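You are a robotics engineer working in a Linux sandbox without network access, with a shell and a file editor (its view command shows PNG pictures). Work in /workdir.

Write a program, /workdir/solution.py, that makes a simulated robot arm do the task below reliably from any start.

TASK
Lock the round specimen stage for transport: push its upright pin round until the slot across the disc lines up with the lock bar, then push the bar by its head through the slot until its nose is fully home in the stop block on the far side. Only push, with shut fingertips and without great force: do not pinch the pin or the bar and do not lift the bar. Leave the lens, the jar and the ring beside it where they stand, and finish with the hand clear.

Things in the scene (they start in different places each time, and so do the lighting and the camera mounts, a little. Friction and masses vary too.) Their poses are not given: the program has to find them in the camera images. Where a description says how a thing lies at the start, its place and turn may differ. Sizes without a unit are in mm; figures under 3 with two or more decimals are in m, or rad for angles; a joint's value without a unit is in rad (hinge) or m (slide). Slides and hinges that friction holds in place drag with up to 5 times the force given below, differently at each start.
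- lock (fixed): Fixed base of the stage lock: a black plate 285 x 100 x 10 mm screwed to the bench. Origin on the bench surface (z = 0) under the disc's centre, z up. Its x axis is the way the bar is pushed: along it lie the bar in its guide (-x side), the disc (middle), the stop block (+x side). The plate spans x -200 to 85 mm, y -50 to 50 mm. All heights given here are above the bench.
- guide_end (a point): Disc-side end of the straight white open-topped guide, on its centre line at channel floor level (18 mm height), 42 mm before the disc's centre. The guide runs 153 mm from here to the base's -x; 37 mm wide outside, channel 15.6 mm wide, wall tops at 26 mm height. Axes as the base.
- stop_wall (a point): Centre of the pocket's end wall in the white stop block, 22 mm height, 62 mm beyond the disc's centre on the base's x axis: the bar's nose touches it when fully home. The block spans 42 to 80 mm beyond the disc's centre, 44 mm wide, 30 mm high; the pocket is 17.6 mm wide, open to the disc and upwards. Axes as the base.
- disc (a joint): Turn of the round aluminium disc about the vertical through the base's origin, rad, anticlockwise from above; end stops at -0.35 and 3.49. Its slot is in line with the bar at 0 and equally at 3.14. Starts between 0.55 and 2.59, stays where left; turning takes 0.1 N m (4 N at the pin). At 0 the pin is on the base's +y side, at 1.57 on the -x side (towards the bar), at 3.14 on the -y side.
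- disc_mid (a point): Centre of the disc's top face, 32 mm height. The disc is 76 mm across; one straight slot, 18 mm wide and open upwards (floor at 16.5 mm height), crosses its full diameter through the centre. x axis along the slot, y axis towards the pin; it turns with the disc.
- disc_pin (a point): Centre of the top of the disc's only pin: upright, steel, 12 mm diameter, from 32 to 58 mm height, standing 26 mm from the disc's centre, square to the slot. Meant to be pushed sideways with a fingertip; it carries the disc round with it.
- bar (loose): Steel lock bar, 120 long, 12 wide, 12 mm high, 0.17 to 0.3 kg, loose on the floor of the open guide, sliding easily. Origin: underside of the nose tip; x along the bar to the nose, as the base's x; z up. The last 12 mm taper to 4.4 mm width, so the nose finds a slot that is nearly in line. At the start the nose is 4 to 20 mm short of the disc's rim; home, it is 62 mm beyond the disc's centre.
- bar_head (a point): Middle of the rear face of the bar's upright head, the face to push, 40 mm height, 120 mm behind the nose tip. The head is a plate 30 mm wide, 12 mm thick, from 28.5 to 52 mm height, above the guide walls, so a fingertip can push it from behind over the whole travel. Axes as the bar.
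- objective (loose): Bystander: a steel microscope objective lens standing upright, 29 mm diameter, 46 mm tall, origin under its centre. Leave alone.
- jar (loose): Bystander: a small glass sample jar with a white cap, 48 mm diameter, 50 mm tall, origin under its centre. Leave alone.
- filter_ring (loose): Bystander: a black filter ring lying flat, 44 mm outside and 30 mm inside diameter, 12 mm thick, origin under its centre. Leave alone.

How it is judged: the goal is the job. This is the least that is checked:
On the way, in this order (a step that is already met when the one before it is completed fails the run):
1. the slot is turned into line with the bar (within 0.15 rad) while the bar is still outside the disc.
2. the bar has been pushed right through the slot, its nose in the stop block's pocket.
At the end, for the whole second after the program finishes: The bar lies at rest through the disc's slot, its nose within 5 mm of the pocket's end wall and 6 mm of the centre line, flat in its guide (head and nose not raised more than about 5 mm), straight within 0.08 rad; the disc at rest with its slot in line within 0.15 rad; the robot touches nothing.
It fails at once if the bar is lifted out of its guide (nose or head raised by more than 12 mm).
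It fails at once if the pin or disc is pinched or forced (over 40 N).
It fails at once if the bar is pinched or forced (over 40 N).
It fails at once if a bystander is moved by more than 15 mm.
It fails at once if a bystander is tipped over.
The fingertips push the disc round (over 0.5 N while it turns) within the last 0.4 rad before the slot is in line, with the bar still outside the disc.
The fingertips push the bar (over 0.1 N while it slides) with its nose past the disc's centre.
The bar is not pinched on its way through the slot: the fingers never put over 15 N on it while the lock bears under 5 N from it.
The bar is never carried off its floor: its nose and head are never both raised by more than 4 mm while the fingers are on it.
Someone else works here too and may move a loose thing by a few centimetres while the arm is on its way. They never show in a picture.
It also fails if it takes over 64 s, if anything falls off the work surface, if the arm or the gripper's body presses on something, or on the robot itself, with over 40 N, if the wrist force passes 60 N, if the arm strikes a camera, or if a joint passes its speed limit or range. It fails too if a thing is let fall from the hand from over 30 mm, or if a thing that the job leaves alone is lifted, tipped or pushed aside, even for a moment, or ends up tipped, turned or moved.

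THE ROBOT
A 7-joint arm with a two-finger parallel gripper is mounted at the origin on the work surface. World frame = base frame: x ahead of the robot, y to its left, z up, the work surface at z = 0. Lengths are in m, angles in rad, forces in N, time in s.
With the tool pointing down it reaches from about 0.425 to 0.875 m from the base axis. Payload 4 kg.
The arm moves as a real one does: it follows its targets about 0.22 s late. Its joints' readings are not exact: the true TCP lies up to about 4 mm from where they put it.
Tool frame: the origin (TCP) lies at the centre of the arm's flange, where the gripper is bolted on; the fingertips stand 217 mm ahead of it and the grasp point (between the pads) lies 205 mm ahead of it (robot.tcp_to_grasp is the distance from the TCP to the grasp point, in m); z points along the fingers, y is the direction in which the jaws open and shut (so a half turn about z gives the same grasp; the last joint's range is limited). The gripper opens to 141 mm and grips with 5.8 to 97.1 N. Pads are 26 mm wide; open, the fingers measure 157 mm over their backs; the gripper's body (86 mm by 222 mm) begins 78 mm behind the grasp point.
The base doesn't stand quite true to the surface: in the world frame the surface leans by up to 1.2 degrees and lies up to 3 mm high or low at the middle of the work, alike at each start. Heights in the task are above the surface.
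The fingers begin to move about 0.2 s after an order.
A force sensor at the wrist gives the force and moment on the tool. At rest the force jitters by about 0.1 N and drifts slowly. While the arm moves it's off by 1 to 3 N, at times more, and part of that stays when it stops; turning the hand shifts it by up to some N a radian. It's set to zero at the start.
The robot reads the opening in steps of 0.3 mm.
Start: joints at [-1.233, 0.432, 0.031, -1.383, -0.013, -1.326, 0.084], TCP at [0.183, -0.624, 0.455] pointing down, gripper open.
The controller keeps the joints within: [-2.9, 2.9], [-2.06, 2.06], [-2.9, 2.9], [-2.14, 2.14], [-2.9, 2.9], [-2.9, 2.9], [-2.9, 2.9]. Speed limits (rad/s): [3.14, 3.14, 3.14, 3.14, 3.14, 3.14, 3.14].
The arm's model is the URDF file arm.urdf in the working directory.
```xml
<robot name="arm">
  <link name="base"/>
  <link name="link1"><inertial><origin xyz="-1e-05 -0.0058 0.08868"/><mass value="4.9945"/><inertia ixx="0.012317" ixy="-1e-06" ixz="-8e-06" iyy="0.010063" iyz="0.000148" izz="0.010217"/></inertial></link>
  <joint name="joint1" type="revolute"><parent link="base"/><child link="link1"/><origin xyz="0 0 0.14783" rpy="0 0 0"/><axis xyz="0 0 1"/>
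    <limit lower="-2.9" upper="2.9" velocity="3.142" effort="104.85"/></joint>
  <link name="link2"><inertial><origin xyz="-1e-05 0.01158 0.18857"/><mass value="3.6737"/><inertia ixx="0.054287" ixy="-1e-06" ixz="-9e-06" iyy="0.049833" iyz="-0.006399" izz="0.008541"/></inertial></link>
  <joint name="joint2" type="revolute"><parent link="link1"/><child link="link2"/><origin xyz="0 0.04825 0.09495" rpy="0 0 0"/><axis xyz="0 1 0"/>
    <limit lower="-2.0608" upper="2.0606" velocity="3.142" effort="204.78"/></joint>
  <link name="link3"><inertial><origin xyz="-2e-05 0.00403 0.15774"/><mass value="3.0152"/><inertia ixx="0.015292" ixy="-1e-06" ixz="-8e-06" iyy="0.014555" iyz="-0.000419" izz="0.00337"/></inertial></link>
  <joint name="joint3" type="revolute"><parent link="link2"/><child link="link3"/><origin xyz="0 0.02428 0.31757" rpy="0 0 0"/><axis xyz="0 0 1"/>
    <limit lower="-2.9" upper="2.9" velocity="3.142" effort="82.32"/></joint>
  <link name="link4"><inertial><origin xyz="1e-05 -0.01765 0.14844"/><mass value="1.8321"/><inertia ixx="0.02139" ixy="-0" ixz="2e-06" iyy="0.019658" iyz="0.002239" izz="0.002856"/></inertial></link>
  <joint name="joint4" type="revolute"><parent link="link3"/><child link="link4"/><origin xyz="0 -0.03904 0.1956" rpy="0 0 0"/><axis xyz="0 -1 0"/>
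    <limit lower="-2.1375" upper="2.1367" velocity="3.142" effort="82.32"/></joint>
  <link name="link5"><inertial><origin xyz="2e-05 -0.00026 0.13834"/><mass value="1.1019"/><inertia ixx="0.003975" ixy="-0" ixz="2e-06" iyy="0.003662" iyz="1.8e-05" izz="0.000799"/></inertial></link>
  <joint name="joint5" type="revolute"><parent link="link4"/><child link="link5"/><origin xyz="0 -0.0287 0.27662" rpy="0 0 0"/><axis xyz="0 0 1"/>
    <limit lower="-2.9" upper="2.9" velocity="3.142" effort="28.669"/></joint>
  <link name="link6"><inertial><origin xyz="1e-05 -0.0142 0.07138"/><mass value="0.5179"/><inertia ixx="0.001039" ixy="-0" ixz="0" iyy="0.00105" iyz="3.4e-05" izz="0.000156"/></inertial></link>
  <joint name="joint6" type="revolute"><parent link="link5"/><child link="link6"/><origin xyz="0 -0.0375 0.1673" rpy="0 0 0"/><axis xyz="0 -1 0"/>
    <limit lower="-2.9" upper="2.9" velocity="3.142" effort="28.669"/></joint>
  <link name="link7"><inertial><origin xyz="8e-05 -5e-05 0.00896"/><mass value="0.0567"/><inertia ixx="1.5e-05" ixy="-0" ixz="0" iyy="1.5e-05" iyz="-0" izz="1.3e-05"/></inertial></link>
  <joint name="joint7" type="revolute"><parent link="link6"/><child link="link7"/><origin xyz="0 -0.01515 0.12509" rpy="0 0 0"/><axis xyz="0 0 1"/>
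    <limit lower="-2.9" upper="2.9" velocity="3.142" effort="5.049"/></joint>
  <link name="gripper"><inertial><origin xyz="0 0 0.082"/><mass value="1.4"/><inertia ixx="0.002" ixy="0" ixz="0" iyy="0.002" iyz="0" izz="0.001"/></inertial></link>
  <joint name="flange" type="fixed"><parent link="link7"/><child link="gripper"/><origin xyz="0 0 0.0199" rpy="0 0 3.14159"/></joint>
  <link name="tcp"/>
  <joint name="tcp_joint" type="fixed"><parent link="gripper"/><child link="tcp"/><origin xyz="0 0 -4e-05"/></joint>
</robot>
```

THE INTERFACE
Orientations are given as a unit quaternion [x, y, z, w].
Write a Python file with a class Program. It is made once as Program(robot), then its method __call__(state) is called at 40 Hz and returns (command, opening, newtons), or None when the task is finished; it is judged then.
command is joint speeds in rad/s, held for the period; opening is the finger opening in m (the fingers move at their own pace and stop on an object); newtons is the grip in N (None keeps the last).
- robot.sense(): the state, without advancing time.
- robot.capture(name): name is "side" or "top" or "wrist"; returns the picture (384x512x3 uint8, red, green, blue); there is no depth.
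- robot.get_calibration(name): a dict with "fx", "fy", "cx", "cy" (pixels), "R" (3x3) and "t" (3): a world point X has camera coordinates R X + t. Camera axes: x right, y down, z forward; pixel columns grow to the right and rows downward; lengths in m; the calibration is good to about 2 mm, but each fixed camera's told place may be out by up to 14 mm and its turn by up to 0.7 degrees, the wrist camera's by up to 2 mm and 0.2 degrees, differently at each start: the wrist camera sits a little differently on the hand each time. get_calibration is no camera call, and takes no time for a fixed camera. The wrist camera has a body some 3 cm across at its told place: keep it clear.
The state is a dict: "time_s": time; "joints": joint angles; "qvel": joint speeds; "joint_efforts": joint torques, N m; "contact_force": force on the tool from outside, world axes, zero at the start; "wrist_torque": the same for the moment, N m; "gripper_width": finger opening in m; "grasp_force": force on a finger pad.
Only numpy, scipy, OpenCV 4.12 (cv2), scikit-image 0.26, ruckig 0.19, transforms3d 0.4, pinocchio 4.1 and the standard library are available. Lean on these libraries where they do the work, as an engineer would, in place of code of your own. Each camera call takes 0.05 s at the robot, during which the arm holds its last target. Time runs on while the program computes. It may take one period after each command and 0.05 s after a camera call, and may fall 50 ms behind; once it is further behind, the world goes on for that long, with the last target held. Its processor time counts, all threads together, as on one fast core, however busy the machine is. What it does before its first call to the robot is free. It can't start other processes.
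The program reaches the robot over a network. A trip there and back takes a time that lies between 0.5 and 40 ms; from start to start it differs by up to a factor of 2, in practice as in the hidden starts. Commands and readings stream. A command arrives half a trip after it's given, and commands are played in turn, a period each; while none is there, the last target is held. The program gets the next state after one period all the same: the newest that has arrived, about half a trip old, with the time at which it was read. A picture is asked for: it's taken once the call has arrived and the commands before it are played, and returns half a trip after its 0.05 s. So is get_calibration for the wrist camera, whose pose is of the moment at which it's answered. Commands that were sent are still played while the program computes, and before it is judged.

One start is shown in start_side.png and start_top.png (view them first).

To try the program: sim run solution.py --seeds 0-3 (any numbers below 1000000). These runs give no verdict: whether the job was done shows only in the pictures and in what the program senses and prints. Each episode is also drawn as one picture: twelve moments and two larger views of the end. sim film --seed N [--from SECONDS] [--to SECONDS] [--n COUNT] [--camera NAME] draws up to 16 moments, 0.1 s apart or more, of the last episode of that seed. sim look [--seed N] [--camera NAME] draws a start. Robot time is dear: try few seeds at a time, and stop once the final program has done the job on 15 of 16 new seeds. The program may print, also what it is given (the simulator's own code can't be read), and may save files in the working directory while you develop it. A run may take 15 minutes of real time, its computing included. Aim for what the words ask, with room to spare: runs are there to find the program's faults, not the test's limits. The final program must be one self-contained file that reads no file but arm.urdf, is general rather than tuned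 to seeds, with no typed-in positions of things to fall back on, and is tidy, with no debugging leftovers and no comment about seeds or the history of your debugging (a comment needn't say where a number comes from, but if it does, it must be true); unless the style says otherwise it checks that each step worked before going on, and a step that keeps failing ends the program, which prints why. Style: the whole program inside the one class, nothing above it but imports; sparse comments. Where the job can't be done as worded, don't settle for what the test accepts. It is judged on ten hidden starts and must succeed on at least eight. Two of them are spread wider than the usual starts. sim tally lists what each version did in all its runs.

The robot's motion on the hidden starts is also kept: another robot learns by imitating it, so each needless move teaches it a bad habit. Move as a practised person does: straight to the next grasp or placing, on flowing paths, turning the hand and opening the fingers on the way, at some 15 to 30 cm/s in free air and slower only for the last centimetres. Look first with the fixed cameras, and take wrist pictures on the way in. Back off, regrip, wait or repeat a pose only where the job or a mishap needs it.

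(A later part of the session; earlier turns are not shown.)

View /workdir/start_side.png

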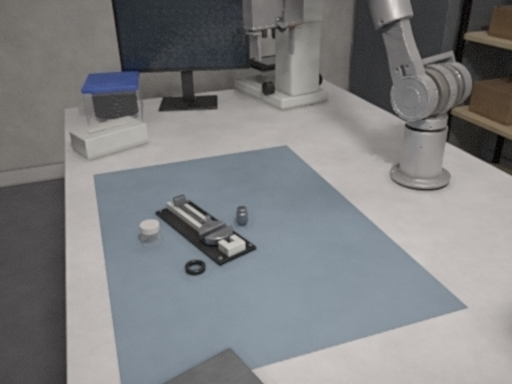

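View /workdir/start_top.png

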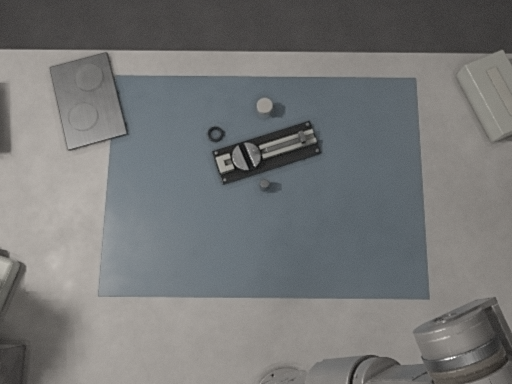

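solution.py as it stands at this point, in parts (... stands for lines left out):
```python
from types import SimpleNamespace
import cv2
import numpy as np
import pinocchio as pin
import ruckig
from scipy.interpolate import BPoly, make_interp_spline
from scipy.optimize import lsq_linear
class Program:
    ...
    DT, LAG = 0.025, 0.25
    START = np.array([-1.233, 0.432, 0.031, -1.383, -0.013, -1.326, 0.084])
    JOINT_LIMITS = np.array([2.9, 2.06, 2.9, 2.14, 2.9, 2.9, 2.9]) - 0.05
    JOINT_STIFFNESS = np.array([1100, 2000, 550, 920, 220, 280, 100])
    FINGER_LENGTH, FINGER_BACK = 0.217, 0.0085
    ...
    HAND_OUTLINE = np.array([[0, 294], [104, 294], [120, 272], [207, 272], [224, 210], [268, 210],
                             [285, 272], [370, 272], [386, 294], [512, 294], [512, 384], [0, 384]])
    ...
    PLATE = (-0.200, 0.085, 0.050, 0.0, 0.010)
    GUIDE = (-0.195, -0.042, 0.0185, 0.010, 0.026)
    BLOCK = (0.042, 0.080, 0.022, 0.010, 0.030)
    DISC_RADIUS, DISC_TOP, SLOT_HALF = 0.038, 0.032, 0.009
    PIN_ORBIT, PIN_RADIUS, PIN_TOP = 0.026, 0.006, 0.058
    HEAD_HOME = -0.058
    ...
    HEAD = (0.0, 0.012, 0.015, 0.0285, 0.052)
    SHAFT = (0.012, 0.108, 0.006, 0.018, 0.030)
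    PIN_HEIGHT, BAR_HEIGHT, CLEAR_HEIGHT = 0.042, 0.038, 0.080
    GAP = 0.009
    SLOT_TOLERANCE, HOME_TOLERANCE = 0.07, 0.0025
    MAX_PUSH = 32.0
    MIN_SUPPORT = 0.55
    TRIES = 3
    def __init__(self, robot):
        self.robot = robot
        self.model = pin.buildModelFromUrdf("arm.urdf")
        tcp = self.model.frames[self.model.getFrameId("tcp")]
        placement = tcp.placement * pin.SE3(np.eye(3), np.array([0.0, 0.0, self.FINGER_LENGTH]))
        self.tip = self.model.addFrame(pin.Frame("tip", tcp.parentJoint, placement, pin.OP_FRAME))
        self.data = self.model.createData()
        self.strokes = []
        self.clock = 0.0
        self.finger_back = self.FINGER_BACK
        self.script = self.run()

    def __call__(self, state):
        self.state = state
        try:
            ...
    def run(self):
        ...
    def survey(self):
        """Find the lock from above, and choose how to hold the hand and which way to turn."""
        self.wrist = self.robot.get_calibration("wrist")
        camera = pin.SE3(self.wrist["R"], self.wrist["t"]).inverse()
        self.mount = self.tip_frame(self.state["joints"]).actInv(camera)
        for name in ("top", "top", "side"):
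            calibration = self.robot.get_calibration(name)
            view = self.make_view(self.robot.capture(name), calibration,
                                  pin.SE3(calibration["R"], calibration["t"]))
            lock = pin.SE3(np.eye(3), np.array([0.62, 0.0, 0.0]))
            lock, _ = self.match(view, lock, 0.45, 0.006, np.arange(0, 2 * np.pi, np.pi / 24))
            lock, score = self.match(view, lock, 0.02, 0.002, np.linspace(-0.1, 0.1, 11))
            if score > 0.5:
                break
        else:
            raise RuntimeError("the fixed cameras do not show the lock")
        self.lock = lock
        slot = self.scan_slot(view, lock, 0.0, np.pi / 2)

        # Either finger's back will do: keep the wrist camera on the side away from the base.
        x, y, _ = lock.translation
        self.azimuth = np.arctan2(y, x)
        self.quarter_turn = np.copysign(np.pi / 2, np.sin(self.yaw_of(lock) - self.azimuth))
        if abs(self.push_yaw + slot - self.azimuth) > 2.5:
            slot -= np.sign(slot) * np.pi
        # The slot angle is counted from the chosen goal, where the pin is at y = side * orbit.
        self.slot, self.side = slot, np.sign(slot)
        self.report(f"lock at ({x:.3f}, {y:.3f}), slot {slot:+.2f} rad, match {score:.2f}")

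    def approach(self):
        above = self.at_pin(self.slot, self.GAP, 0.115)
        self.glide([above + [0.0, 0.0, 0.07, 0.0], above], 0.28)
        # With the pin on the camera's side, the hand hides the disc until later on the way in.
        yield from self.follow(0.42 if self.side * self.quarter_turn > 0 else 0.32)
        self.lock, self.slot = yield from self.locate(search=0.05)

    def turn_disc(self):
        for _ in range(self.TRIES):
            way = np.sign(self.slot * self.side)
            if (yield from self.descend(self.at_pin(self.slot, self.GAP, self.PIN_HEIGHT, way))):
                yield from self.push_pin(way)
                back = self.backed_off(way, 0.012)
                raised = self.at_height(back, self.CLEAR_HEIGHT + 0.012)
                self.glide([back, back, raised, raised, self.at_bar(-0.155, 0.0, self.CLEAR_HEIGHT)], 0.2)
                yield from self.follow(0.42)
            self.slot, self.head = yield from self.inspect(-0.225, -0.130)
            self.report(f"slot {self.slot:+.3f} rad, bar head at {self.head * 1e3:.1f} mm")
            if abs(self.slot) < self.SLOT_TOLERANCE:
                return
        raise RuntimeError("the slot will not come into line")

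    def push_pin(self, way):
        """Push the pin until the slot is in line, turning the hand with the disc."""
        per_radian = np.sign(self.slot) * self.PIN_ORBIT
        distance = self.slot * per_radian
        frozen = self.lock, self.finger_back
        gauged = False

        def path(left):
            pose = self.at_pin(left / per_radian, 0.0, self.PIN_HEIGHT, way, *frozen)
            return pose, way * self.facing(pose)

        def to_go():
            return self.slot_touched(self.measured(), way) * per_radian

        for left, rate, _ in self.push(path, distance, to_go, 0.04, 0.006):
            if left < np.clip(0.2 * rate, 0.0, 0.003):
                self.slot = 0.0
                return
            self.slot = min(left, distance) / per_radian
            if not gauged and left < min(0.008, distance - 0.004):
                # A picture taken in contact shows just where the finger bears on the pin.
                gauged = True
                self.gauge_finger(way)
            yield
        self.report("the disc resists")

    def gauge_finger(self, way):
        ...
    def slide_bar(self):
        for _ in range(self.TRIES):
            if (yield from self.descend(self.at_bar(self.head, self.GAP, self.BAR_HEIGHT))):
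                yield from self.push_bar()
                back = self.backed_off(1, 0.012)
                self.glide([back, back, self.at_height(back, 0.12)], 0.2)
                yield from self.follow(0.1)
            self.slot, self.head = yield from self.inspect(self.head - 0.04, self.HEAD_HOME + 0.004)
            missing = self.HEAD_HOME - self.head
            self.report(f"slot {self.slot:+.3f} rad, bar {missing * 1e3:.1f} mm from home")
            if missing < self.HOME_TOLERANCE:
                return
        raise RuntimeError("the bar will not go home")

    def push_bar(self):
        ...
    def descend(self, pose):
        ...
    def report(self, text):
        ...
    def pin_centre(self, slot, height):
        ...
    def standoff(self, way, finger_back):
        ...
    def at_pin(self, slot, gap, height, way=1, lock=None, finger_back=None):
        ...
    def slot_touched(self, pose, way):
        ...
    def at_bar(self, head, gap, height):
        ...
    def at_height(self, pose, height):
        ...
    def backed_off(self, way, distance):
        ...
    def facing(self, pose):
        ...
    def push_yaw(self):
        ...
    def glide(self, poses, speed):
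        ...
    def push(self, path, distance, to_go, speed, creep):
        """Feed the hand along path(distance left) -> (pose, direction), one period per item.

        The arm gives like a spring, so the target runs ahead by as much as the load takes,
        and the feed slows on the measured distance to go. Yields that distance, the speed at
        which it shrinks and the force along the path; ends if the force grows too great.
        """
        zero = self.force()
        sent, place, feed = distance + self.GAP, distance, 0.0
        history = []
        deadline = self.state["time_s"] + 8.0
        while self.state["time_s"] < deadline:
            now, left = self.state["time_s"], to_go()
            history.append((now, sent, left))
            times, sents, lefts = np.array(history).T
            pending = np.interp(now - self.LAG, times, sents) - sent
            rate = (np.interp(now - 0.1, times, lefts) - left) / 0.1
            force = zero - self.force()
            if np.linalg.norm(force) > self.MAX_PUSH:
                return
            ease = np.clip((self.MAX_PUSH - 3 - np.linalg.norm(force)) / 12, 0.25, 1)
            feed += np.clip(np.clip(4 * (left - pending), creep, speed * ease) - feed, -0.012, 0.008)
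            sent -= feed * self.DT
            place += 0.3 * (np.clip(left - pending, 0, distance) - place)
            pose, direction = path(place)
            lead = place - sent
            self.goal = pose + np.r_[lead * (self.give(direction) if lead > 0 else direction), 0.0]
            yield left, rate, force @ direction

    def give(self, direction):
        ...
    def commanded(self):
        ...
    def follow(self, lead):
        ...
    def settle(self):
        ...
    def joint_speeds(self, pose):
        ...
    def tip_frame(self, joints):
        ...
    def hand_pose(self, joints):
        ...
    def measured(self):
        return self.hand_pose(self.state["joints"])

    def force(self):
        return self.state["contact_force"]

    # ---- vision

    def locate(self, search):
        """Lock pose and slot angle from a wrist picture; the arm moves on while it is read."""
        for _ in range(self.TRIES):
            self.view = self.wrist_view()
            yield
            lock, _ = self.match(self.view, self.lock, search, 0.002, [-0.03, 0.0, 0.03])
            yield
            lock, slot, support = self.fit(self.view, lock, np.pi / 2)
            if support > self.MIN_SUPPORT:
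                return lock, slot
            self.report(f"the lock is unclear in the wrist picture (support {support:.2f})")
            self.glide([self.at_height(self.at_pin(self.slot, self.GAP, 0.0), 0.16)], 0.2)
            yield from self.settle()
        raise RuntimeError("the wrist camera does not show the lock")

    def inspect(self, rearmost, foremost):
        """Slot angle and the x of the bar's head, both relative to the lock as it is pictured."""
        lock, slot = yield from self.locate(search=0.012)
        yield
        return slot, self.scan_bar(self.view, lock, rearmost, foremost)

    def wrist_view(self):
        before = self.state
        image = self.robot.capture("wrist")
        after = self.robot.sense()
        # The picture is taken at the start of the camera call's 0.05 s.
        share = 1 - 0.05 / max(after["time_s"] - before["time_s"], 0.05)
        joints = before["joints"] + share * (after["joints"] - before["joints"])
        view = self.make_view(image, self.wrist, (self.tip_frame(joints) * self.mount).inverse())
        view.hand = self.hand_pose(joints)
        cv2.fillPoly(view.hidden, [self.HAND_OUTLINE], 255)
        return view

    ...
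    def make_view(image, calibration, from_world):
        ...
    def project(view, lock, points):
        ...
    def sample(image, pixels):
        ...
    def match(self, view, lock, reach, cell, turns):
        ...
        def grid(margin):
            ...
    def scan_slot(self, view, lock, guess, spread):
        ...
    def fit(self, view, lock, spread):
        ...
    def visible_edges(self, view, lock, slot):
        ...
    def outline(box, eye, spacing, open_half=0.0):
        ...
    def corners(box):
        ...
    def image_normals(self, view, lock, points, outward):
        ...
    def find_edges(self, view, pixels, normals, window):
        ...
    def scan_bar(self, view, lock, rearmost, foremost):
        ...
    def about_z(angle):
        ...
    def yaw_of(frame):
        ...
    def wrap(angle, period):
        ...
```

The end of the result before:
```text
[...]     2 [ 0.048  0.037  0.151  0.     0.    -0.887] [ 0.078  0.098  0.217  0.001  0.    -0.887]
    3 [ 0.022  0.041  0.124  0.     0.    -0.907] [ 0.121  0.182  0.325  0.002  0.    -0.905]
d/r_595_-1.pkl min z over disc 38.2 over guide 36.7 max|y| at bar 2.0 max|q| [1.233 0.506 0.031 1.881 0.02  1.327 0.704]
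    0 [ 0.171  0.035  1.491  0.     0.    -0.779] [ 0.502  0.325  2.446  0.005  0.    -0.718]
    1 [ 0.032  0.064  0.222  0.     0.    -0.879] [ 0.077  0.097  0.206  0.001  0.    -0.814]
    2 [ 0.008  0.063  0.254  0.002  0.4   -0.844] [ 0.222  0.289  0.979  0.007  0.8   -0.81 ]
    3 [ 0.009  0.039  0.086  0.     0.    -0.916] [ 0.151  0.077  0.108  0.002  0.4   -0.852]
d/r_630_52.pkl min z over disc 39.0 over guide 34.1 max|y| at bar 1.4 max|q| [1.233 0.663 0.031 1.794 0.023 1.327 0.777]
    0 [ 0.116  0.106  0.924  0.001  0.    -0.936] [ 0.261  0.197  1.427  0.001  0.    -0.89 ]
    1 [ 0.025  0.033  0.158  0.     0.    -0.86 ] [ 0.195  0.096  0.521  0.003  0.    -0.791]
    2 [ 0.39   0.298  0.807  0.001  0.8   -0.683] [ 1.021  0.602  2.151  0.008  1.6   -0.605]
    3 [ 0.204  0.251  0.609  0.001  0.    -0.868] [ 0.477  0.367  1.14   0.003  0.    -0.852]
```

```bash
cd /workdir; python - <<'E'
s=open('solution.py').read()
def rep(x,y,n=1):
    global s
    assert s.count(x)==n,x
    s=s.replace(x,y)
a=s.index("    def locate(self"); b=s.index("    def wrist_view(self")
s=s[:a]+'''    def locate(self, search):
        """Update the lock's pose and the slot angle from a wrist picture, and give that view."""
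        for _ in range(self.TRIES):
            view = self.wrist_view()
            yield
            lock, _ = self.match(view, self.lock, search, 0.002, [-0.03, 0.0, 0.03])
            yield
            lock, slot, support = self.fit(view, lock, np.pi / 2)
            if support > self.MIN_SUPPORT:
                self.lock, self.slot = lock, slot
                return view
            self.report(f"the lock is unclear in the wrist picture (support {support:.2f})")
            # Look again from higher up, and from another side to escape glare.
            spot = self.at_bar(-0.03, 0.0, 0.15)
            shift = 0.03 if self.goal[0] < spot[0] else -0.03
            self.glide([self.at_height(self.goal, 0.15), spot + [shift, 0.0, 0.0, 0.0]], 0.2)
            yield from self.settle()
        raise RuntimeError("the wrist camera does not show the lock")

    def inspect(self, rearmost, foremost):
        """Update the lock, the slot angle and the x of the bar's head."""
        view = yield from self.locate(search=0.015)
        yield
        self.head = self.scan_bar(view, self.lock, rearmost, foremost)

'''+s[b:]
rep("self.lock, self.slot = yield from self.locate(search=0.05)","yield from self.locate(search=0.05)")
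rep("self.slot, self.head = yield from self.inspect","yield from self.inspect",2)
rep("ends if the force grows too great.","ends if it is blocked.")
rep("        self.finger_back = self.FINGER_BACK\n","""        self.finger_back = self.FINGER_BACK
        self.state = self.q = self.goal = None
        self.wrist = self.mount = None
        self.lock = self.slot = self.head = None
        self.side = self.azimuth = self.quarter_turn = None
""")
rep('''        for name in ("top", "top", "side"):''','''        work_area = pin.SE3(np.eye(3), np.array([0.62, 0.0, 0.0]))
        for name in ("top", "top", "side"):''')
rep('''            lock = pin.SE3(np.eye(3), np.array([0.62, 0.0, 0.0]))
            lock, _ = self.match(view, lock, 0.45''','''            lock, _ = self.match(view, work_area, 0.45''')
rep("if score > 0.5:","if score > 0.45:")
rep('''        """Push the pin until the slot is in line, turning the hand with the disc."""''','''        """Push the pin forwards (way = 1) or back until the slot is in line, turning with the disc."""''')
rep('''        def path(left):
            pose = self.at_pin(left / per_radian, 0.0, self.PIN_HEIGHT, way, *frozen)''','''        def path(left):
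            pose = self.at_pin(left / per_radian, 0.0, self.PIN_HEIGHT, way, *planned)''')
rep("frozen = self.lock","planned = self.lock")
open('solution.py','w').write(s)
E
python mock.py | cut -c1-90; cat solution.py
python - <<'E'
import pickle,numpy as np,pinocchio as pin
from solution import Program
P=Program(None);d=pickle.load(open('d/p0.pkl','rb'))
for n in('top','side'):
    im,c=d[n];v=P.make_view(im,c,pin.SE3(c['R'],c['t']))
    l,s=P.match(v,pin.SE3(np.eye(3),np.array([.62,0,0])),.45,.006,np.arange(0,2*np.pi,np.pi/24));l,s=P.match(v,l,.02,.002,np.linspace(-.1,.1,11));print(n,s,l.translation,P.yaw_of(l),P.scan_slot(v,l,0,1.57))
E
cat solution.py - > rec.py <<'E'

Base=Program
class Program(Base):
    n=0;m=0;k=0
    def slot_touched(s,p,way): return super().slot_touched(p,way)+(0.2*s.side if s.n==1 else 0)
    def push_pin(s,way):
        s.n+=1; yield from super().push_pin(way)
    def push_bar(s):
        s.m+=1
        if s.m==1: s.HEAD_HOME=-.085
        yield from super().push_bar(); s.HEAD_HOME=-.058
    def fit(s,*a):
        s.k+=1; l,sl,sup=super().fit(*a); return l,sl,(0 if s.k==1 else sup)
E
sim run rec.py --seeds 11
```

```text
  0.0 s  lock at (0.600, 0.000), slot +1.10 rad, match 1.00
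  5.1 s  slot +0.337 rad, finger bears at 7.7 mm
  6.8 s  slot -0.014 rad, bar head at -170.0 mm
 11.3 s  slot -0.014 rad, bar 0.0 mm from home
 11.3 s  locked
(11.725000000000001, 'locked', np.float64(1.6), array([1.23, 0.51, 0.03, 1.85, 0.02, 1.33,
  0.0 s  lock at (0.500, 0.100), slot -0.60 rad, match 1.00
  5.0 s  slot -0.337 rad, finger bears at 7.7 mm
  6.7 s  slot +0.150 rad, bar head at -170.0 mm
 11.1 s  slot -0.012 rad, bar head at -170.0 mm
 15.6 s  slot -0.012 rad, bar 0.0 mm from home
 15.6 s  locked
(16.025000000000002, 'locked', np.float64(1.4), array([1.23, 0.47, 0.03, 1.97, 0.02, 1.33,
(0.44, 0.25, 0.6, -1.5) (12.625, 'locked', np.float64(1.63), array([1.23, 0.43, 0.03, 2.09
(0.44, -0.2, 2.6, 1.5) (11.225000000000001, 'locked', np.float64(1.46), array([1.23, 0.63,
(0.75, 0.2, 2.5, 1.4) (13.100000000000001, 'locked', np.float64(1.54), array([1.23, 1.12, 
(0.8, -0.1, -1.5, 0.6) (11.875, 'locked', np.float64(1.42), array([1.23, 0.92, 0.03, 1.59,
(0.6, 0, 0.1, -1.2) (12.225000000000001, 'locked', np.float64(1.62), array([1.23, 0.5 , 0.
(0.6, 0, 3.0, 1.2) (12.350000000000001, 'locked', np.float64(1.48), array([1.23, 0.83, 0.0
from types import SimpleNamespace

import cv2
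import numpy as np
import pinocchio as pin
import ruckig
from scipy.interpolate import BPoly, make_interp_spline
from scipy.optimize import lsq_linear


class Program:
    """Turns the disc by its pin, then slides the bar home, with the back of the shut fingers.

    A hand pose is (x, y, z, yaw) of the fingertips, pointing down. Motion is a sum of
    overlapping strokes, so that moves and corrections flow into one another.
    """

    DT, LAG = 0.025, 0.25
    START = np.array([-1.233, 0.432, 0.031, -1.383, -0.013, -1.326, 0.084])
    JOINT_LIMITS = np.array([2.9, 2.06, 2.9, 2.14, 2.9, 2.9, 2.9]) - 0.05
    JOINT_STIFFNESS = np.array([1100, 2000, 550, 920, 220, 280, 100])
    FINGER_LENGTH, FINGER_BACK = 0.217, 0.0085
    # What the shut hand hides in the wrist picture, in pixels.
    HAND_OUTLINE = np.array([[0, 294], [104, 294], [120, 272], [207, 272], [224, 210], [268, 210],
                             [285, 272], [370, 272], [386, 294], [512, 294], [512, 384], [0, 384]])

    # Lock frame; boxes are (x0, x1, half width, z0, z1).
    PLATE = (-0.200, 0.085, 0.050, 0.0, 0.010)
    GUIDE = (-0.195, -0.042, 0.0185, 0.010, 0.026)
    BLOCK = (0.042, 0.080, 0.022, 0.010, 0.030)
    DISC_RADIUS, DISC_TOP, SLOT_HALF = 0.038, 0.032, 0.009
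    PIN_ORBIT, PIN_RADIUS, PIN_TOP = 0.026, 0.006, 0.058
    HEAD_HOME = -0.058
    # The bar's boxes count x from the head's rear face.
    HEAD = (0.0, 0.012, 0.015, 0.0285, 0.052)
    SHAFT = (0.012, 0.108, 0.006, 0.018, 0.030)

    PIN_HEIGHT, BAR_HEIGHT, CLEAR_HEIGHT = 0.042, 0.038, 0.080
    GAP = 0.009
    SLOT_TOLERANCE, HOME_TOLERANCE = 0.07, 0.0025
    MAX_PUSH = 32.0
    MIN_SUPPORT = 0.55
    TRIES = 3

    def __init__(self, robot):
        self.robot = robot
        self.model = pin.buildModelFromUrdf("arm.urdf")
        tcp = self.model.frames[self.model.getFrameId("tcp")]
        placement = tcp.placement * pin.SE3(np.eye(3), np.array([0.0, 0.0, self.FINGER_LENGTH]))
        self.tip = self.model.addFrame(pin.Frame("tip", tcp.parentJoint, placement, pin.OP_FRAME))
        self.data = self.model.createData()
        self.strokes = []
        self.clock = 0.0
        self.finger_back = self.FINGER_BACK
        self.state = self.q = self.goal = None
        self.wrist = self.mount = None
        self.lock = self.slot = self.head = None
        self.side = self.azimuth = self.quarter_turn = None
        self.script = self.run()

    def __call__(self, state):
        self.state = state
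        try:
            next(self.script)
        except StopIteration:
            return None
        self.clock += self.DT
        return self.joint_speeds(self.commanded()), 0.0, 40.0

    # ---- the job

    def run(self):
        # The controller's target starts at the nominal start, a little off the readings.
        joints = self.state["joints"]
        self.q = (self.START if np.abs(joints - self.START).max() < 0.02 else joints).copy()
        self.goal = self.hand_pose(self.q)
        try:
            self.survey()
            yield from self.approach()
            yield from self.turn_disc()
            yield from self.slide_bar()
            self.report("locked")
        except RuntimeError as error:
            self.report(f"giving up: {error}")
            yield from self.settle()
            self.glide([np.r_[self.goal[:2], max(self.goal[2], 0.12), self.goal[3]]], 0.15)
        yield from self.settle()

    def survey(self):
        """Find the lock from above, and choose how to hold the hand and which way to turn."""
        self.wrist = self.robot.get_calibration("wrist")
        camera = pin.SE3(self.wrist["R"], self.wrist["t"]).inverse()
        self.mount = self.tip_frame(self.state["joints"]).actInv(camera)
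        work_area = pin.SE3(np.eye(3), np.array([0.62, 0.0, 0.0]))
        for name in ("top", "top", "side"):
            calibration = self.robot.get_calibration(name)
            view = self.make_view(self.robot.capture(name), calibration,
                                  pin.SE3(calibration["R"], calibration["t"]))
            lock, _ = self.match(view, work_area, 0.45, 0.006, np.arange(0, 2 * np.pi, np.pi / 24))
            lock, score = self.match(view, lock, 0.02, 0.002, np.linspace(-0.1, 0.1, 11))
            if score > 0.45:
                break
        else:
            raise RuntimeError("the fixed cameras do not show the lock")
        self.lock = lock
        slot = self.scan_slot(view, lock, 0.0, np.pi / 2)

        # Either finger's back will do: keep the wrist camera on the side away from the base.
        x, y, _ = lock.translation
        self.azimuth = np.arctan2(y, x)
        self.quarter_turn = np.copysign(np.pi / 2, np.sin(self.yaw_of(lock) - self.azimuth))
        if abs(self.push_yaw + slot - self.azimuth) > 2.5:
            slot -= np.sign(slot) * np.pi
        # The slot angle is counted from the chosen goal, where the pin is at y = side * orbit.
        self.slot, self.side = slot, np.sign(slot)
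        self.report(f"lock at ({x:.3f}, {y:.3f}), slot {slot:+.2f} rad, match {score:.2f}")

    def approach(self):
        above = self.at_pin(self.slot, self.GAP, 0.115)
        self.glide([above + [0.0, 0.0, 0.07, 0.0], above], 0.28)
        # With the pin on the camera's side, the hand hides the disc until later on the way in.
        yield from self.follow(0.42 if self.side * self.quarter_turn > 0 else 0.32)
        yield from self.locate(search=0.05)

    def turn_disc(self):
        for _ in range(self.TRIES):
            way = np.sign(self.slot * self.side)
            if (yield from self.descend(self.at_pin(self.slot, self.GAP, self.PIN_HEIGHT, way))):
                yield from self.push_pin(way)
                back = self.backed_off(way, 0.012)
                raised = self.at_height(back, self.CLEAR_HEIGHT + 0.012)
                self.glide([back, back, raised, raised, self.at_bar(-0.155, 0.0, self.CLEAR_HEIGHT)], 0.2)
                yield from self.follow(0.42)
            yield from self.inspect(-0.225, -0.130)
            self.report(f"slot {self.slot:+.3f} rad, bar head at {self.head * 1e3:.1f} mm")
            if abs(self.slot) < self.SLOT_TOLERANCE:
                return
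        raise RuntimeError("the slot will not come into line")

    def push_pin(self, way):
        """Push the pin forwards (way = 1) or back until the slot is in line, turning with the disc."""
        per_radian = np.sign(self.slot) * self.PIN_ORBIT
        distance = self.slot * per_radian
        planned = self.lock, self.finger_back
        gauged = False

        def path(left):
            pose = self.at_pin(left / per_radian, 0.0, self.PIN_HEIGHT, way, *planned)
            return pose, way * self.facing(pose)

        def to_go():
            return self.slot_touched(self.measured(), way) * per_radian

        for left, rate, _ in self.push(path, distance, to_go, 0.04, 0.006):
            if left < np.clip(0.2 * rate, 0.0, 0.003):
                self.slot = 0.0
                return
            self.slot = min(left, distance) / per_radian
            if not gauged and left < min(0.008, distance - 0.004):
                # A picture taken in contact shows just where the finger bears on the pin.
                gauged = True
                self.gauge_finger(way)
            yield
        self.report("the disc resists")

    def gauge_finger(self, way):
        view = self.wrist_view()
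        lock, slot, support = self.fit(view, self.lock, 0.25)
        offset = lock.act(self.pin_centre(slot, self.PIN_HEIGHT)) - view.hand[:3]
        back = offset @ self.facing(view.hand) - self.standoff(way, 0.0)
        self.report(f"slot {slot:+.3f} rad, finger bears at {back * 1e3:.1f} mm")
        if support > self.MIN_SUPPORT and abs(back - self.FINGER_BACK) < 0.005:
            self.lock, self.finger_back = lock, back

    def slide_bar(self):
        for _ in range(self.TRIES):
            if (yield from self.descend(self.at_bar(self.head, self.GAP, self.BAR_HEIGHT))):
                yield from self.push_bar()
                back = self.backed_off(1, 0.012)
                self.glide([back, back, self.at_height(back, 0.12)], 0.2)
                yield from self.follow(0.1)
            yield from self.inspect(self.head - 0.04, self.HEAD_HOME + 0.004)
            missing = self.HEAD_HOME - self.head
            self.report(f"slot {self.slot:+.3f} rad, bar {missing * 1e3:.1f} mm from home")
            if missing < self.HOME_TOLERANCE:
                return
        raise RuntimeError("the bar will not go home")

    def push_bar(self):
        """Push the bar until it stands against the end wall."""
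        home = self.at_bar(self.HEAD_HOME, 0.0, self.BAR_HEIGHT)
        along = self.lock.rotation[:, 0]
        for left, rate, load in self.push(lambda left: (home - np.r_[left * along, 0.0], along),
                                          self.HEAD_HOME - self.head,
                                          lambda: (home - self.measured())[:3] @ along, 0.1, 0.016):
            if left < -0.008 or (left < 0.005 and rate < 0.005 and load > 2.5):
                return
            yield
        self.report("the bar resists")

    def descend(self, pose):
        """Curve down into place; gives False, with the hand raised again, if it lands on something."""
        zero = self.force()
        above = self.at_height(pose, self.CLEAR_HEIGHT)
        self.glide([above, above, pose], 0.12)
        deadline = self.strokes[-1].end + 1.0
        while self.clock < deadline and self.force()[2] - zero[2] < 8:
            if np.linalg.norm(self.measured()[:3] - pose[:3]) < 0.012:
                return True
            yield
        self.report("touched something on the way down")
        self.strokes, self.goal = [], self.measured()
        self.glide([self.at_height(self.goal, self.CLEAR_HEIGHT + 0.02)], 0.15)
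        yield from self.settle()
        return False

    def report(self, text):
        print(f"{self.state['time_s']:5.1f} s  {text}")

    # ---- hand poses at the lock

    def pin_centre(self, slot, height):
        return self.about_z(slot) @ [0.0, self.side * self.PIN_ORBIT, height]

    def standoff(self, way, finger_back):
        """How far the pin's centre lies ahead of the fingertips' centre when they touch it."""
        return finger_back + way * self.PIN_RADIUS + (way - 1) * self.FINGER_BACK

    def at_pin(self, slot, gap, height, way=1, lock=None, finger_back=None):
        lock = self.lock if lock is None else lock
        behind = self.standoff(way, finger_back or self.finger_back) + way * gap
        tip = self.pin_centre(slot, height) - behind * self.about_z(slot)[:, 0]
        return np.r_[lock.act(tip), self.push_yaw + slot]

    def slot_touched(self, pose, way):
        """The slot angle at which the pin touches the finger of a hand at this pose."""
        facing = self.lock.rotation.T @ self.facing(pose)
        ahead = self.lock.actInv(pose[:3])[:2] @ facing[:2] + self.standoff(way, self.finger_back)
        heading = self.slot + self.wrap(np.arctan2(facing[1], facing[0]) - self.slot, 2 * np.pi)
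        return heading - np.arcsin(np.clip(self.side * ahead / self.PIN_ORBIT, -1, 1))

    def at_bar(self, head, gap, height):
        tip = np.array([head - self.finger_back - gap, 0.0, height])
        return np.r_[self.lock.act(tip), self.push_yaw]

    def at_height(self, pose, height):
        return np.r_[pose[:2], self.lock.translation[2] + height, pose[3]]

    def backed_off(self, way, distance):
        pose = self.measured()
        return np.r_[pose[:3] - way * distance * self.facing(pose), self.goal[3]]

    def facing(self, pose):
        """Direction in which the pushing finger's back faces."""
        return self.about_z(pose[3] + self.quarter_turn)[:, 0]

    @property
    def push_yaw(self):
        """Hand yaw at which the finger's back faces along the lock."""
        yaw = self.yaw_of(self.lock) - self.quarter_turn
        return self.azimuth + self.wrap(yaw - self.azimuth, 2 * np.pi)

    # ---- motion

    def glide(self, poses, speed):
        """Start a jerk-limited stroke along the Bezier curve from the last goal through `poses`."""
        control = np.array([self.goal, *poses])
        curve = BPoly(control[:, None], [0, 1])(np.linspace(0, 1, 200))
        steps = np.diff(curve, axis=0) * [1, 1, 1, 0.1]
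        lengths = np.r_[0, np.cumsum(np.linalg.norm(steps, axis=1) + 1e-9)]
        request, profile = ruckig.InputParameter(1), ruckig.Trajectory(1)
        request.target_position = [lengths[-1]]
        request.max_velocity, request.max_acceleration, request.max_jerk = [speed], [0.6], [2.5]
        ruckig.Ruckig(1).calculate(request, profile)
        self.goal = control[-1]
        self.strokes.append(SimpleNamespace(offset=make_interp_spline(lengths, curve - self.goal, k=1),
                                            profile=profile, start=self.clock,
                                            end=self.clock + profile.duration))

    def push(self, path, distance, to_go, speed, creep):
        """Feed the hand along path(distance left) -> (pose, direction), one period per item.

        The arm gives like a spring, so the target runs ahead by as much as the load takes,
        and the feed slows on the measured distance to go. Yields that distance, the speed at
        which it shrinks and the force along the path; ends if it is blocked.
        """
        zero = self.force()
        sent, place, feed = distance + self.GAP, distance, 0.0
        history = []
        deadline = self.state["time_s"] + 8.0
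        while self.state["time_s"] < deadline:
            now, left = self.state["time_s"], to_go()
            history.append((now, sent, left))
            times, sents, lefts = np.array(history).T
< truncated lines 314-380 >
...state["joints"])

    def force(self):
        return self.state["contact_force"]

    # ---- vision

    def locate(self, search):
        """Update the lock's pose and the slot angle from a wrist picture, and give that view."""
        for _ in range(self.TRIES):
            view = self.wrist_view()
            yield
            lock, _ = self.match(view, self.lock, search, 0.002, [-0.03, 0.0, 0.03])
            yield
            lock, slot, support = self.fit(view, lock, np.pi / 2)
            if support > self.MIN_SUPPORT:
                self.lock, self.slot = lock, slot
                return view
            self.report(f"the lock is unclear in the wrist picture (support {support:.2f})")
            # Look again from higher up, and from another side to escape glare.
            spot = self.at_bar(-0.03, 0.0, 0.15)
            shift = 0.03 if self.goal[0] < spot[0] else -0.03
            self.glide([self.at_height(self.goal, 0.15), spot + [shift, 0.0, 0.0, 0.0]], 0.2)
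            yield from self.settle()
        raise RuntimeError("the wrist camera does not show the lock")

    def inspect(self, rearmost, foremost):
        """Update the lock, the slot angle and the x of the bar's head."""
        view = yield from self.locate(search=0.015)
        yield
        self.head = self.scan_bar(view, self.lock, rearmost, foremost)

    def wrist_view(self):
        before = self.state
        image = self.robot.capture("wrist")
        after = self.robot.sense()
        # The picture is taken at the start of the camera call's 0.05 s.
        share = 1 - 0.05 / max(after["time_s"] - before["time_s"], 0.05)
        joints = before["joints"] + share * (after["joints"] - before["joints"])
        view = self.make_view(image, self.wrist, (self.tip_frame(joints) * self.mount).inverse())
        view.hand = self.hand_pose(joints)
        cv2.fillPoly(view.hidden, [self.HAND_OUTLINE], 255)
        return view

    @staticmethod
    def make_view(image, calibration, from_world):
        grey = cv2.GaussianBlur(cv2.cvtColor(image, cv2.COLOR_RGB2GRAY).astype(np.float32), (0, 0), 0.7)
        return SimpleNamespace(grey=grey, hidden=np.zeros(grey.shape, np.uint8), from_world=from_world,
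                               focal=np.array([calibration["fx"], calibration["fy"]]),
                               centre=np.array([calibration["cx"], calibration["cy"]]))

    @staticmethod
    def project(view, lock, points):
        pose = view.from_world * lock
        local = points @ pose.rotation.T + pose.translation
        return local[..., :2] / np.maximum(local[..., 2:], 1e-3) * view.focal + view.centre

    @staticmethod
    def sample(image, pixels):
        """Interpolated values; 255 outside the picture."""
        grid = pixels.astype(np.float32).reshape(len(pixels), -1, 2)
        return cv2.remap(image, grid, None, cv2.INTER_LINEAR, borderValue=255).reshape(pixels.shape[:-1])

    def match(self, view, lock, reach, cell, turns):
        """Correlate a plan of the lock with the rectified picture, over shifts and turns."""
        def grid(margin):
            return np.meshgrid(np.arange(-0.208 - margin, 0.093 + margin, cell),
                               np.arange(-0.058 - margin, 0.058 + margin, cell))

        x, y = grid(0.0)
        plan = np.zeros(x.shape, np.float32)
        for (x0, x1, half, _, _), shade in ((self.PLATE, -1.0), (self.GUIDE, 0.5), (self.BLOCK, 0.8)):
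            plan[(x > x0) & (x < x1) & (np.abs(y) < half)] = shade
        plan[np.hypot(x, y) < self.DISC_RADIUS] = 0.2
        plan = (plan - plan.mean()) / (plan.std() * plan.size)
        reach = np.ceil(reach / cell) * cell
        x, y = grid(reach)
        plane = np.dstack([x, y, np.full(x.shape, 0.02)]).astype(np.float32)
        bench = np.median(view.grey[view.hidden == 0][::16])
        best = -np.inf, lock
        for turn in turns:
            turned = lock * pin.SE3(self.about_z(turn), np.zeros(3))
            pixels = self.project(view, turned, plane)
            flat = np.clip(self.sample(view.grey, pixels) / bench - 1, -0.6, 0.6).astype(np.float32)
            flat[self.sample(view.hidden, pixels) > 0] = 0
            # The floor on the variance keeps blank patches from scoring.
            products = cv2.matchTemplate(flat, plan, cv2.TM_CCORR)
            mean, square = (cv2.blur(part, plan.shape[::-1], anchor=(0, 0))[:len(products), :products.shape[1]]
                            for part in (flat, flat * flat))
            _, score, _, at = cv2.minMaxLoc(products / np.sqrt(square - mean ** 2 + 0.01))
            if score > best[0]:
                best = score, turned * pin.SE3(np.eye(3), np.r_[np.array(at) * cell - reach, 0.0])
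        return best[1], best[0]

    def scan_slot(self, view, lock, guess, spread):
        """Angle, within `spread` of the guess, at which a dark band crosses the disc."""
        angles = guess + np.arange(-spread, spread, 0.015)
        along = np.linspace(-0.032, 0.032, 25)
        turns = np.array([self.about_z(angle).T for angle in angles])
        shades, hidden = [], False
        for offset in (-0.003, 0.003):
            points = np.array([[x, side * (self.SLOT_HALF + offset), self.DISC_TOP]
                               for side in (-1, 1) for x in along])
            pixels = self.project(view, lock, points @ turns)
            shades.append(np.log(self.sample(view.grey, pixels) + 10))
            hidden = hidden | (self.sample(view.hidden, pixels) > 0)
        contrast = np.where(hidden, 0, np.clip(shades[1] - shades[0], -1, 1))
        return angles[np.argmax(contrast.sum(1) / ((~hidden).sum(1) + 5))]

    def fit(self, view, lock, spread):
        """Lock pose and slot angle fitted to a wrist picture, and the share of edges that agree."""
        slot = self.scan_slot(view, lock, self.slot, spread)
        height = self.lock.translation[2]
        for window in (8, 5, 3, 3):
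            points, outward, on_disc = self.visible_edges(view, lock, slot)
            if len(points) < 40:
                return lock, slot, 0.0
            pixels = self.project(view, lock, points)
            normals = self.image_normals(view, lock, points, outward)
            shifts, strength = self.find_edges(view, pixels, normals, window)

            # Unknowns: shift and turn of the lock in its own frame, and the disc's turn.
            spins = [np.cross(axis, points) for axis in np.eye(3)]
            motions = [*np.eye(3), *spins, spins[2] * on_disc[:, None]]
            jacobian = np.column_stack([
                np.sum((self.project(view, lock, points + 1e-5 * motion) - pixels) * normals, 1) / 1e-5
                for motion in motions])
            # The bench is nearly level and nearly at the expected height.
            prior = np.array([0, 0, 1 / 0.0015, 1 / 0.004, 1 / 0.004, 0, 1]) ** 2
            up = lock.rotation[2]
            pull = np.array([0, 0, height - lock.translation[2], -up[1], up[0], 0, 0])
            step = np.zeros(7)
            for _ in range(5):
                misfit = shifts - jacobian @ step
                weights = np.clip(strength / 12, 0, 1) / (1 + (misfit / (window / 5)) ** 2)
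                weighted = jacobian.T * weights
                step = np.linalg.solve(weighted @ jacobian + np.diag(prior + 1e-3),
                                       weighted @ shifts + prior * pull)
            lock = lock * pin.exp6(step[:6])
            slot += step[6]
        good = (np.abs(misfit) < 1.2) & (strength > 3)
        on_slot = on_disc & (np.hypot(points[:, 0], points[:, 1]) < self.DISC_RADIUS - 0.001)
        return lock, slot, min(good.mean(), good[on_slot].sum() / np.clip(on_slot.sum(), 12, 40))

    def visible_edges(self, view, lock, slot):
        """Points on the lock's outlines, each with the level direction from bright to dark."""
        eye = (view.from_world * lock).inverse().translation
        turn = self.about_z(slot)
        arc = np.linspace(0, 2 * np.pi, 90, endpoint=False)
        ring = np.column_stack([np.cos(arc), np.sin(arc), np.zeros(len(arc))])
        top = np.array([0.0, 0.0, self.DISC_TOP])

        rim = ring[np.abs(ring[:, 1]) * self.DISC_RADIUS > self.SLOT_HALF + 0.002]
        disc = [(rim * self.DISC_RADIUS + top, rim)]
        for side in (-1, 1):
            line = np.linspace([-0.034, side * self.SLOT_HALF, 0], [0.034, side * self.SLOT_HALF, 0], 35)
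            disc.append((line + top, np.tile([0.0, -side, 0.0], (len(line), 1))))
        disc = [np.vstack(part) @ turn.T for part in zip(*disc)]
        plate = self.outline(self.PLATE, eye, 0.006)

        # From the top down: each part may hide the ones that follow.
        post = ring * self.PIN_RADIUS + self.pin_centre(slot, 0.0)
        layers = [
            (None, np.vstack([post + top, post + [0, 0, self.PIN_TOP]])),
            (disc, np.vstack([ring * self.DISC_RADIUS + top, ring * self.DISC_RADIUS + top / 3])),
            (self.outline(self.BLOCK, eye, 0.002, open_half=0.011), self.corners(self.BLOCK)),
            (self.outline(self.GUIDE, eye, 0.003, open_half=0.010), self.corners(self.GUIDE)),
            ((plate[0], -plate[1]), self.corners(self.PLATE))]
        hidden = view.hidden.copy()
        cv2.rectangle(hidden, (0, 0), hidden.shape[::-1], 255, 16)
        found = []
        for edges, solid in layers:
            if edges is not None:
                seen = self.sample(hidden, self.project(view, lock, edges[0])) == 0
                found.append((edges[0][seen], edges[1][seen], np.full(seen.sum(), edges is disc)))
            hull = cv2.convexHull(self.project(view, lock, solid).round().astype(np.int32))
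            cv2.fillConvexPoly(hidden, hull, 255)
            cv2.polylines(hidden, [hull], True, 255, 5)
        return [np.concatenate(part) for part in zip(*found)]

    @staticmethod
    def outline(box, eye, spacing, open_half=0.0):
        """Silhouette of a box: the foot of each side that faces the eye, else its top edge."""
        x0, x1, half, z0, z1 = box
        points, outward = [], []
        for a, b, normal in (((x0, -half), (x1, -half), (0, -1)), ((x0, half), (x1, half), (0, 1)),
                             ((x0, -half), (x0, half), (-1, 0)), ((x1, -half), (x1, half), (1, 0))):
            z = z0 if (eye[:2] - a) @ normal > 0 else z1
            line = np.linspace([*a, z], [*b, z], int(np.hypot(*np.subtract(b, a)) / spacing))[1:-1]
            line = line[np.abs(line[:, 1]) >= open_half]
            points.append(line)
            outward.append(np.tile([*normal, 0.0], (len(line), 1)))
        return np.vstack(points), np.vstack(outward)

    @staticmethod
    def corners(box):
        x0, x1, half, z0, z1 = box
        return np.array([[x, y, z] for x in (x0, x1) for y in (-half, half) for z in (z0, z1)])

    def image_normals(self, view, lock, points, outward):
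        pixels = self.project(view, lock, points)
        tangents = self.project(view, lock, points + 1e-4 * np.cross([0, 0, 1], outward)) - pixels
        normals = tangents[..., ::-1] * [-1, 1]
        return normals / np.linalg.norm(normals, axis=-1, keepdims=True)

    def find_edges(self, view, pixels, normals, window):
        """Shift along each normal to the clearest bright-to-dark step, and its steepness."""
        offsets = np.arange(-window - 1, window + 1.1, 0.5)
        shades = self.sample(view.grey, pixels[:, None] + offsets[:, None] * normals[:, None])
        drops = shades[:, :-2] - shades[:, 2:]
        middle = drops[:, 1:-1]
        peaks = (middle >= drops[:, :-2]) & (middle > drops[:, 2:])
        merit = peaks * middle / (shades[:, 2:-2] + 20) * np.exp(-0.5 * (offsets[2:-2] / window) ** 2)
        rows, best = np.arange(len(pixels)), merit.argmax(1)
        left, peak, right = (drops[rows, best + k] for k in range(3))
        fraction = np.clip(0.5 * (right - left) / np.maximum(2 * peak - left - right, 1e-6), -0.5, 0.5)
        return offsets[best + 2] + 0.5 * fraction, np.where(merit[rows, best] > 0, peak, 0.0)

    def scan_bar(self, view, lock, rearmost, foremost):
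        """Slide the edges of the bar's head and nose along the guide to where they fit best."""
        eye = (view.from_world * lock).inverse().translation
        x0, x1, half, z0, z1 = self.HEAD
        _, shoulder, shaft_half, _, shaft_top = self.SHAFT
        lines = [([x, -half, z1], [x, half, z1], 20, 0) for x in (x0, x1)]
        lines += [([x0, y, z1], [x1, y, z1], 8, 0) for y in (-half, half)]
        lines += [([x, s * shaft_half * 1.3, z0], [x, s * half, z0], 5, facing)
                  for x, facing in ((x0, -1), (x1, 1)) for s in (-1, 1)]
        lines += [([shoulder, -shaft_half, shaft_top], [shoulder, shaft_half, shaft_top], 8, 0)]
        lines += [([shoulder, s * shaft_half, shaft_top], [0.120, s * 0.0022, shaft_top], 8, 0)
                  for s in (-1, 1)]
        points = np.vstack([np.linspace(a, b, n + 2)[1:-1] for a, b, n, _ in lines])
        across = np.vstack([np.tile(np.cross(np.subtract(b, a), [0, 0, 1]), (n, 1)) for a, b, n, _ in lines])
        facing = np.concatenate([np.full(n, side) for _, _, n, side in lines])

        heads = np.arange(rearmost, foremost, 0.0004)
        scores = []
        for sideways in (-0.0012, 0.0, 0.0012):
            moved = points + heads[:, None, None] * [1, 0, 0] + [0, sideways, 0]
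            pixels = self.project(view, lock, moved)
            normals = self.image_normals(view, lock, moved, across)
            a, b = (self.sample(view.grey, pixels + k * normals) for k in (-0.8, 0.8))
            seen = (self.sample(view.hidden, pixels) == 0) & (facing * (eye[0] - moved[..., 0]) >= 0)
            scores.append(np.sum(seen * np.sqrt(np.minimum(np.abs(a - b) / (a + b + 20), 0.15)), 1))
        return heads[np.max(scores, 0).argmax()]

    # ---- angles

    @staticmethod
    def about_z(angle):
        return pin.rpy.rpyToMatrix(0.0, 0.0, float(angle))

    @staticmethod
    def yaw_of(frame):
        return np.arctan2(frame.rotation[1, 0], frame.rotation[0, 0])

    @staticmethod
    def wrap(angle, period):
        return (angle + period / 2) % period - period / 2
top 0.7167580723762512 [0.60164424 0.06828608 0.        ] 1.0671975511965976 -1.4050000000000011
side 0.6099534630775452 [0.60519298 0.10074484 0.        ] 1.1071975511965977 -0.08500000000000973
seed 11: ran (20.82 s, 0.07 s of it while the program computed)
  peaks (forces smoothed over 0.04 s; joint_speed as a share of its limit): {'wrist_N': 11.13, 'joint_speed': 0.4}
  printed:
      0.0 s  lock at (0.499, 0.042), slot -0.66 rad, match 0.73
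      3.2 s  the lock is unclear in the wrist picture (support 0.00)
      7.6 s  slot -0.119 rad, finger bears at 8.0 mm
      9.2 s  slot +0.210 rad, bar head at -177.0 mm
     14.0 s  slot -0.099 rad, bar head at -177.4 mm
     17.6 s  slot -0.098 rad, bar head at -177.4 mm
     17.6 s  giving up: the slot will not come into line
seed 11 drawn, picture: /workdir/pics/film_14_11.png
1 run
```

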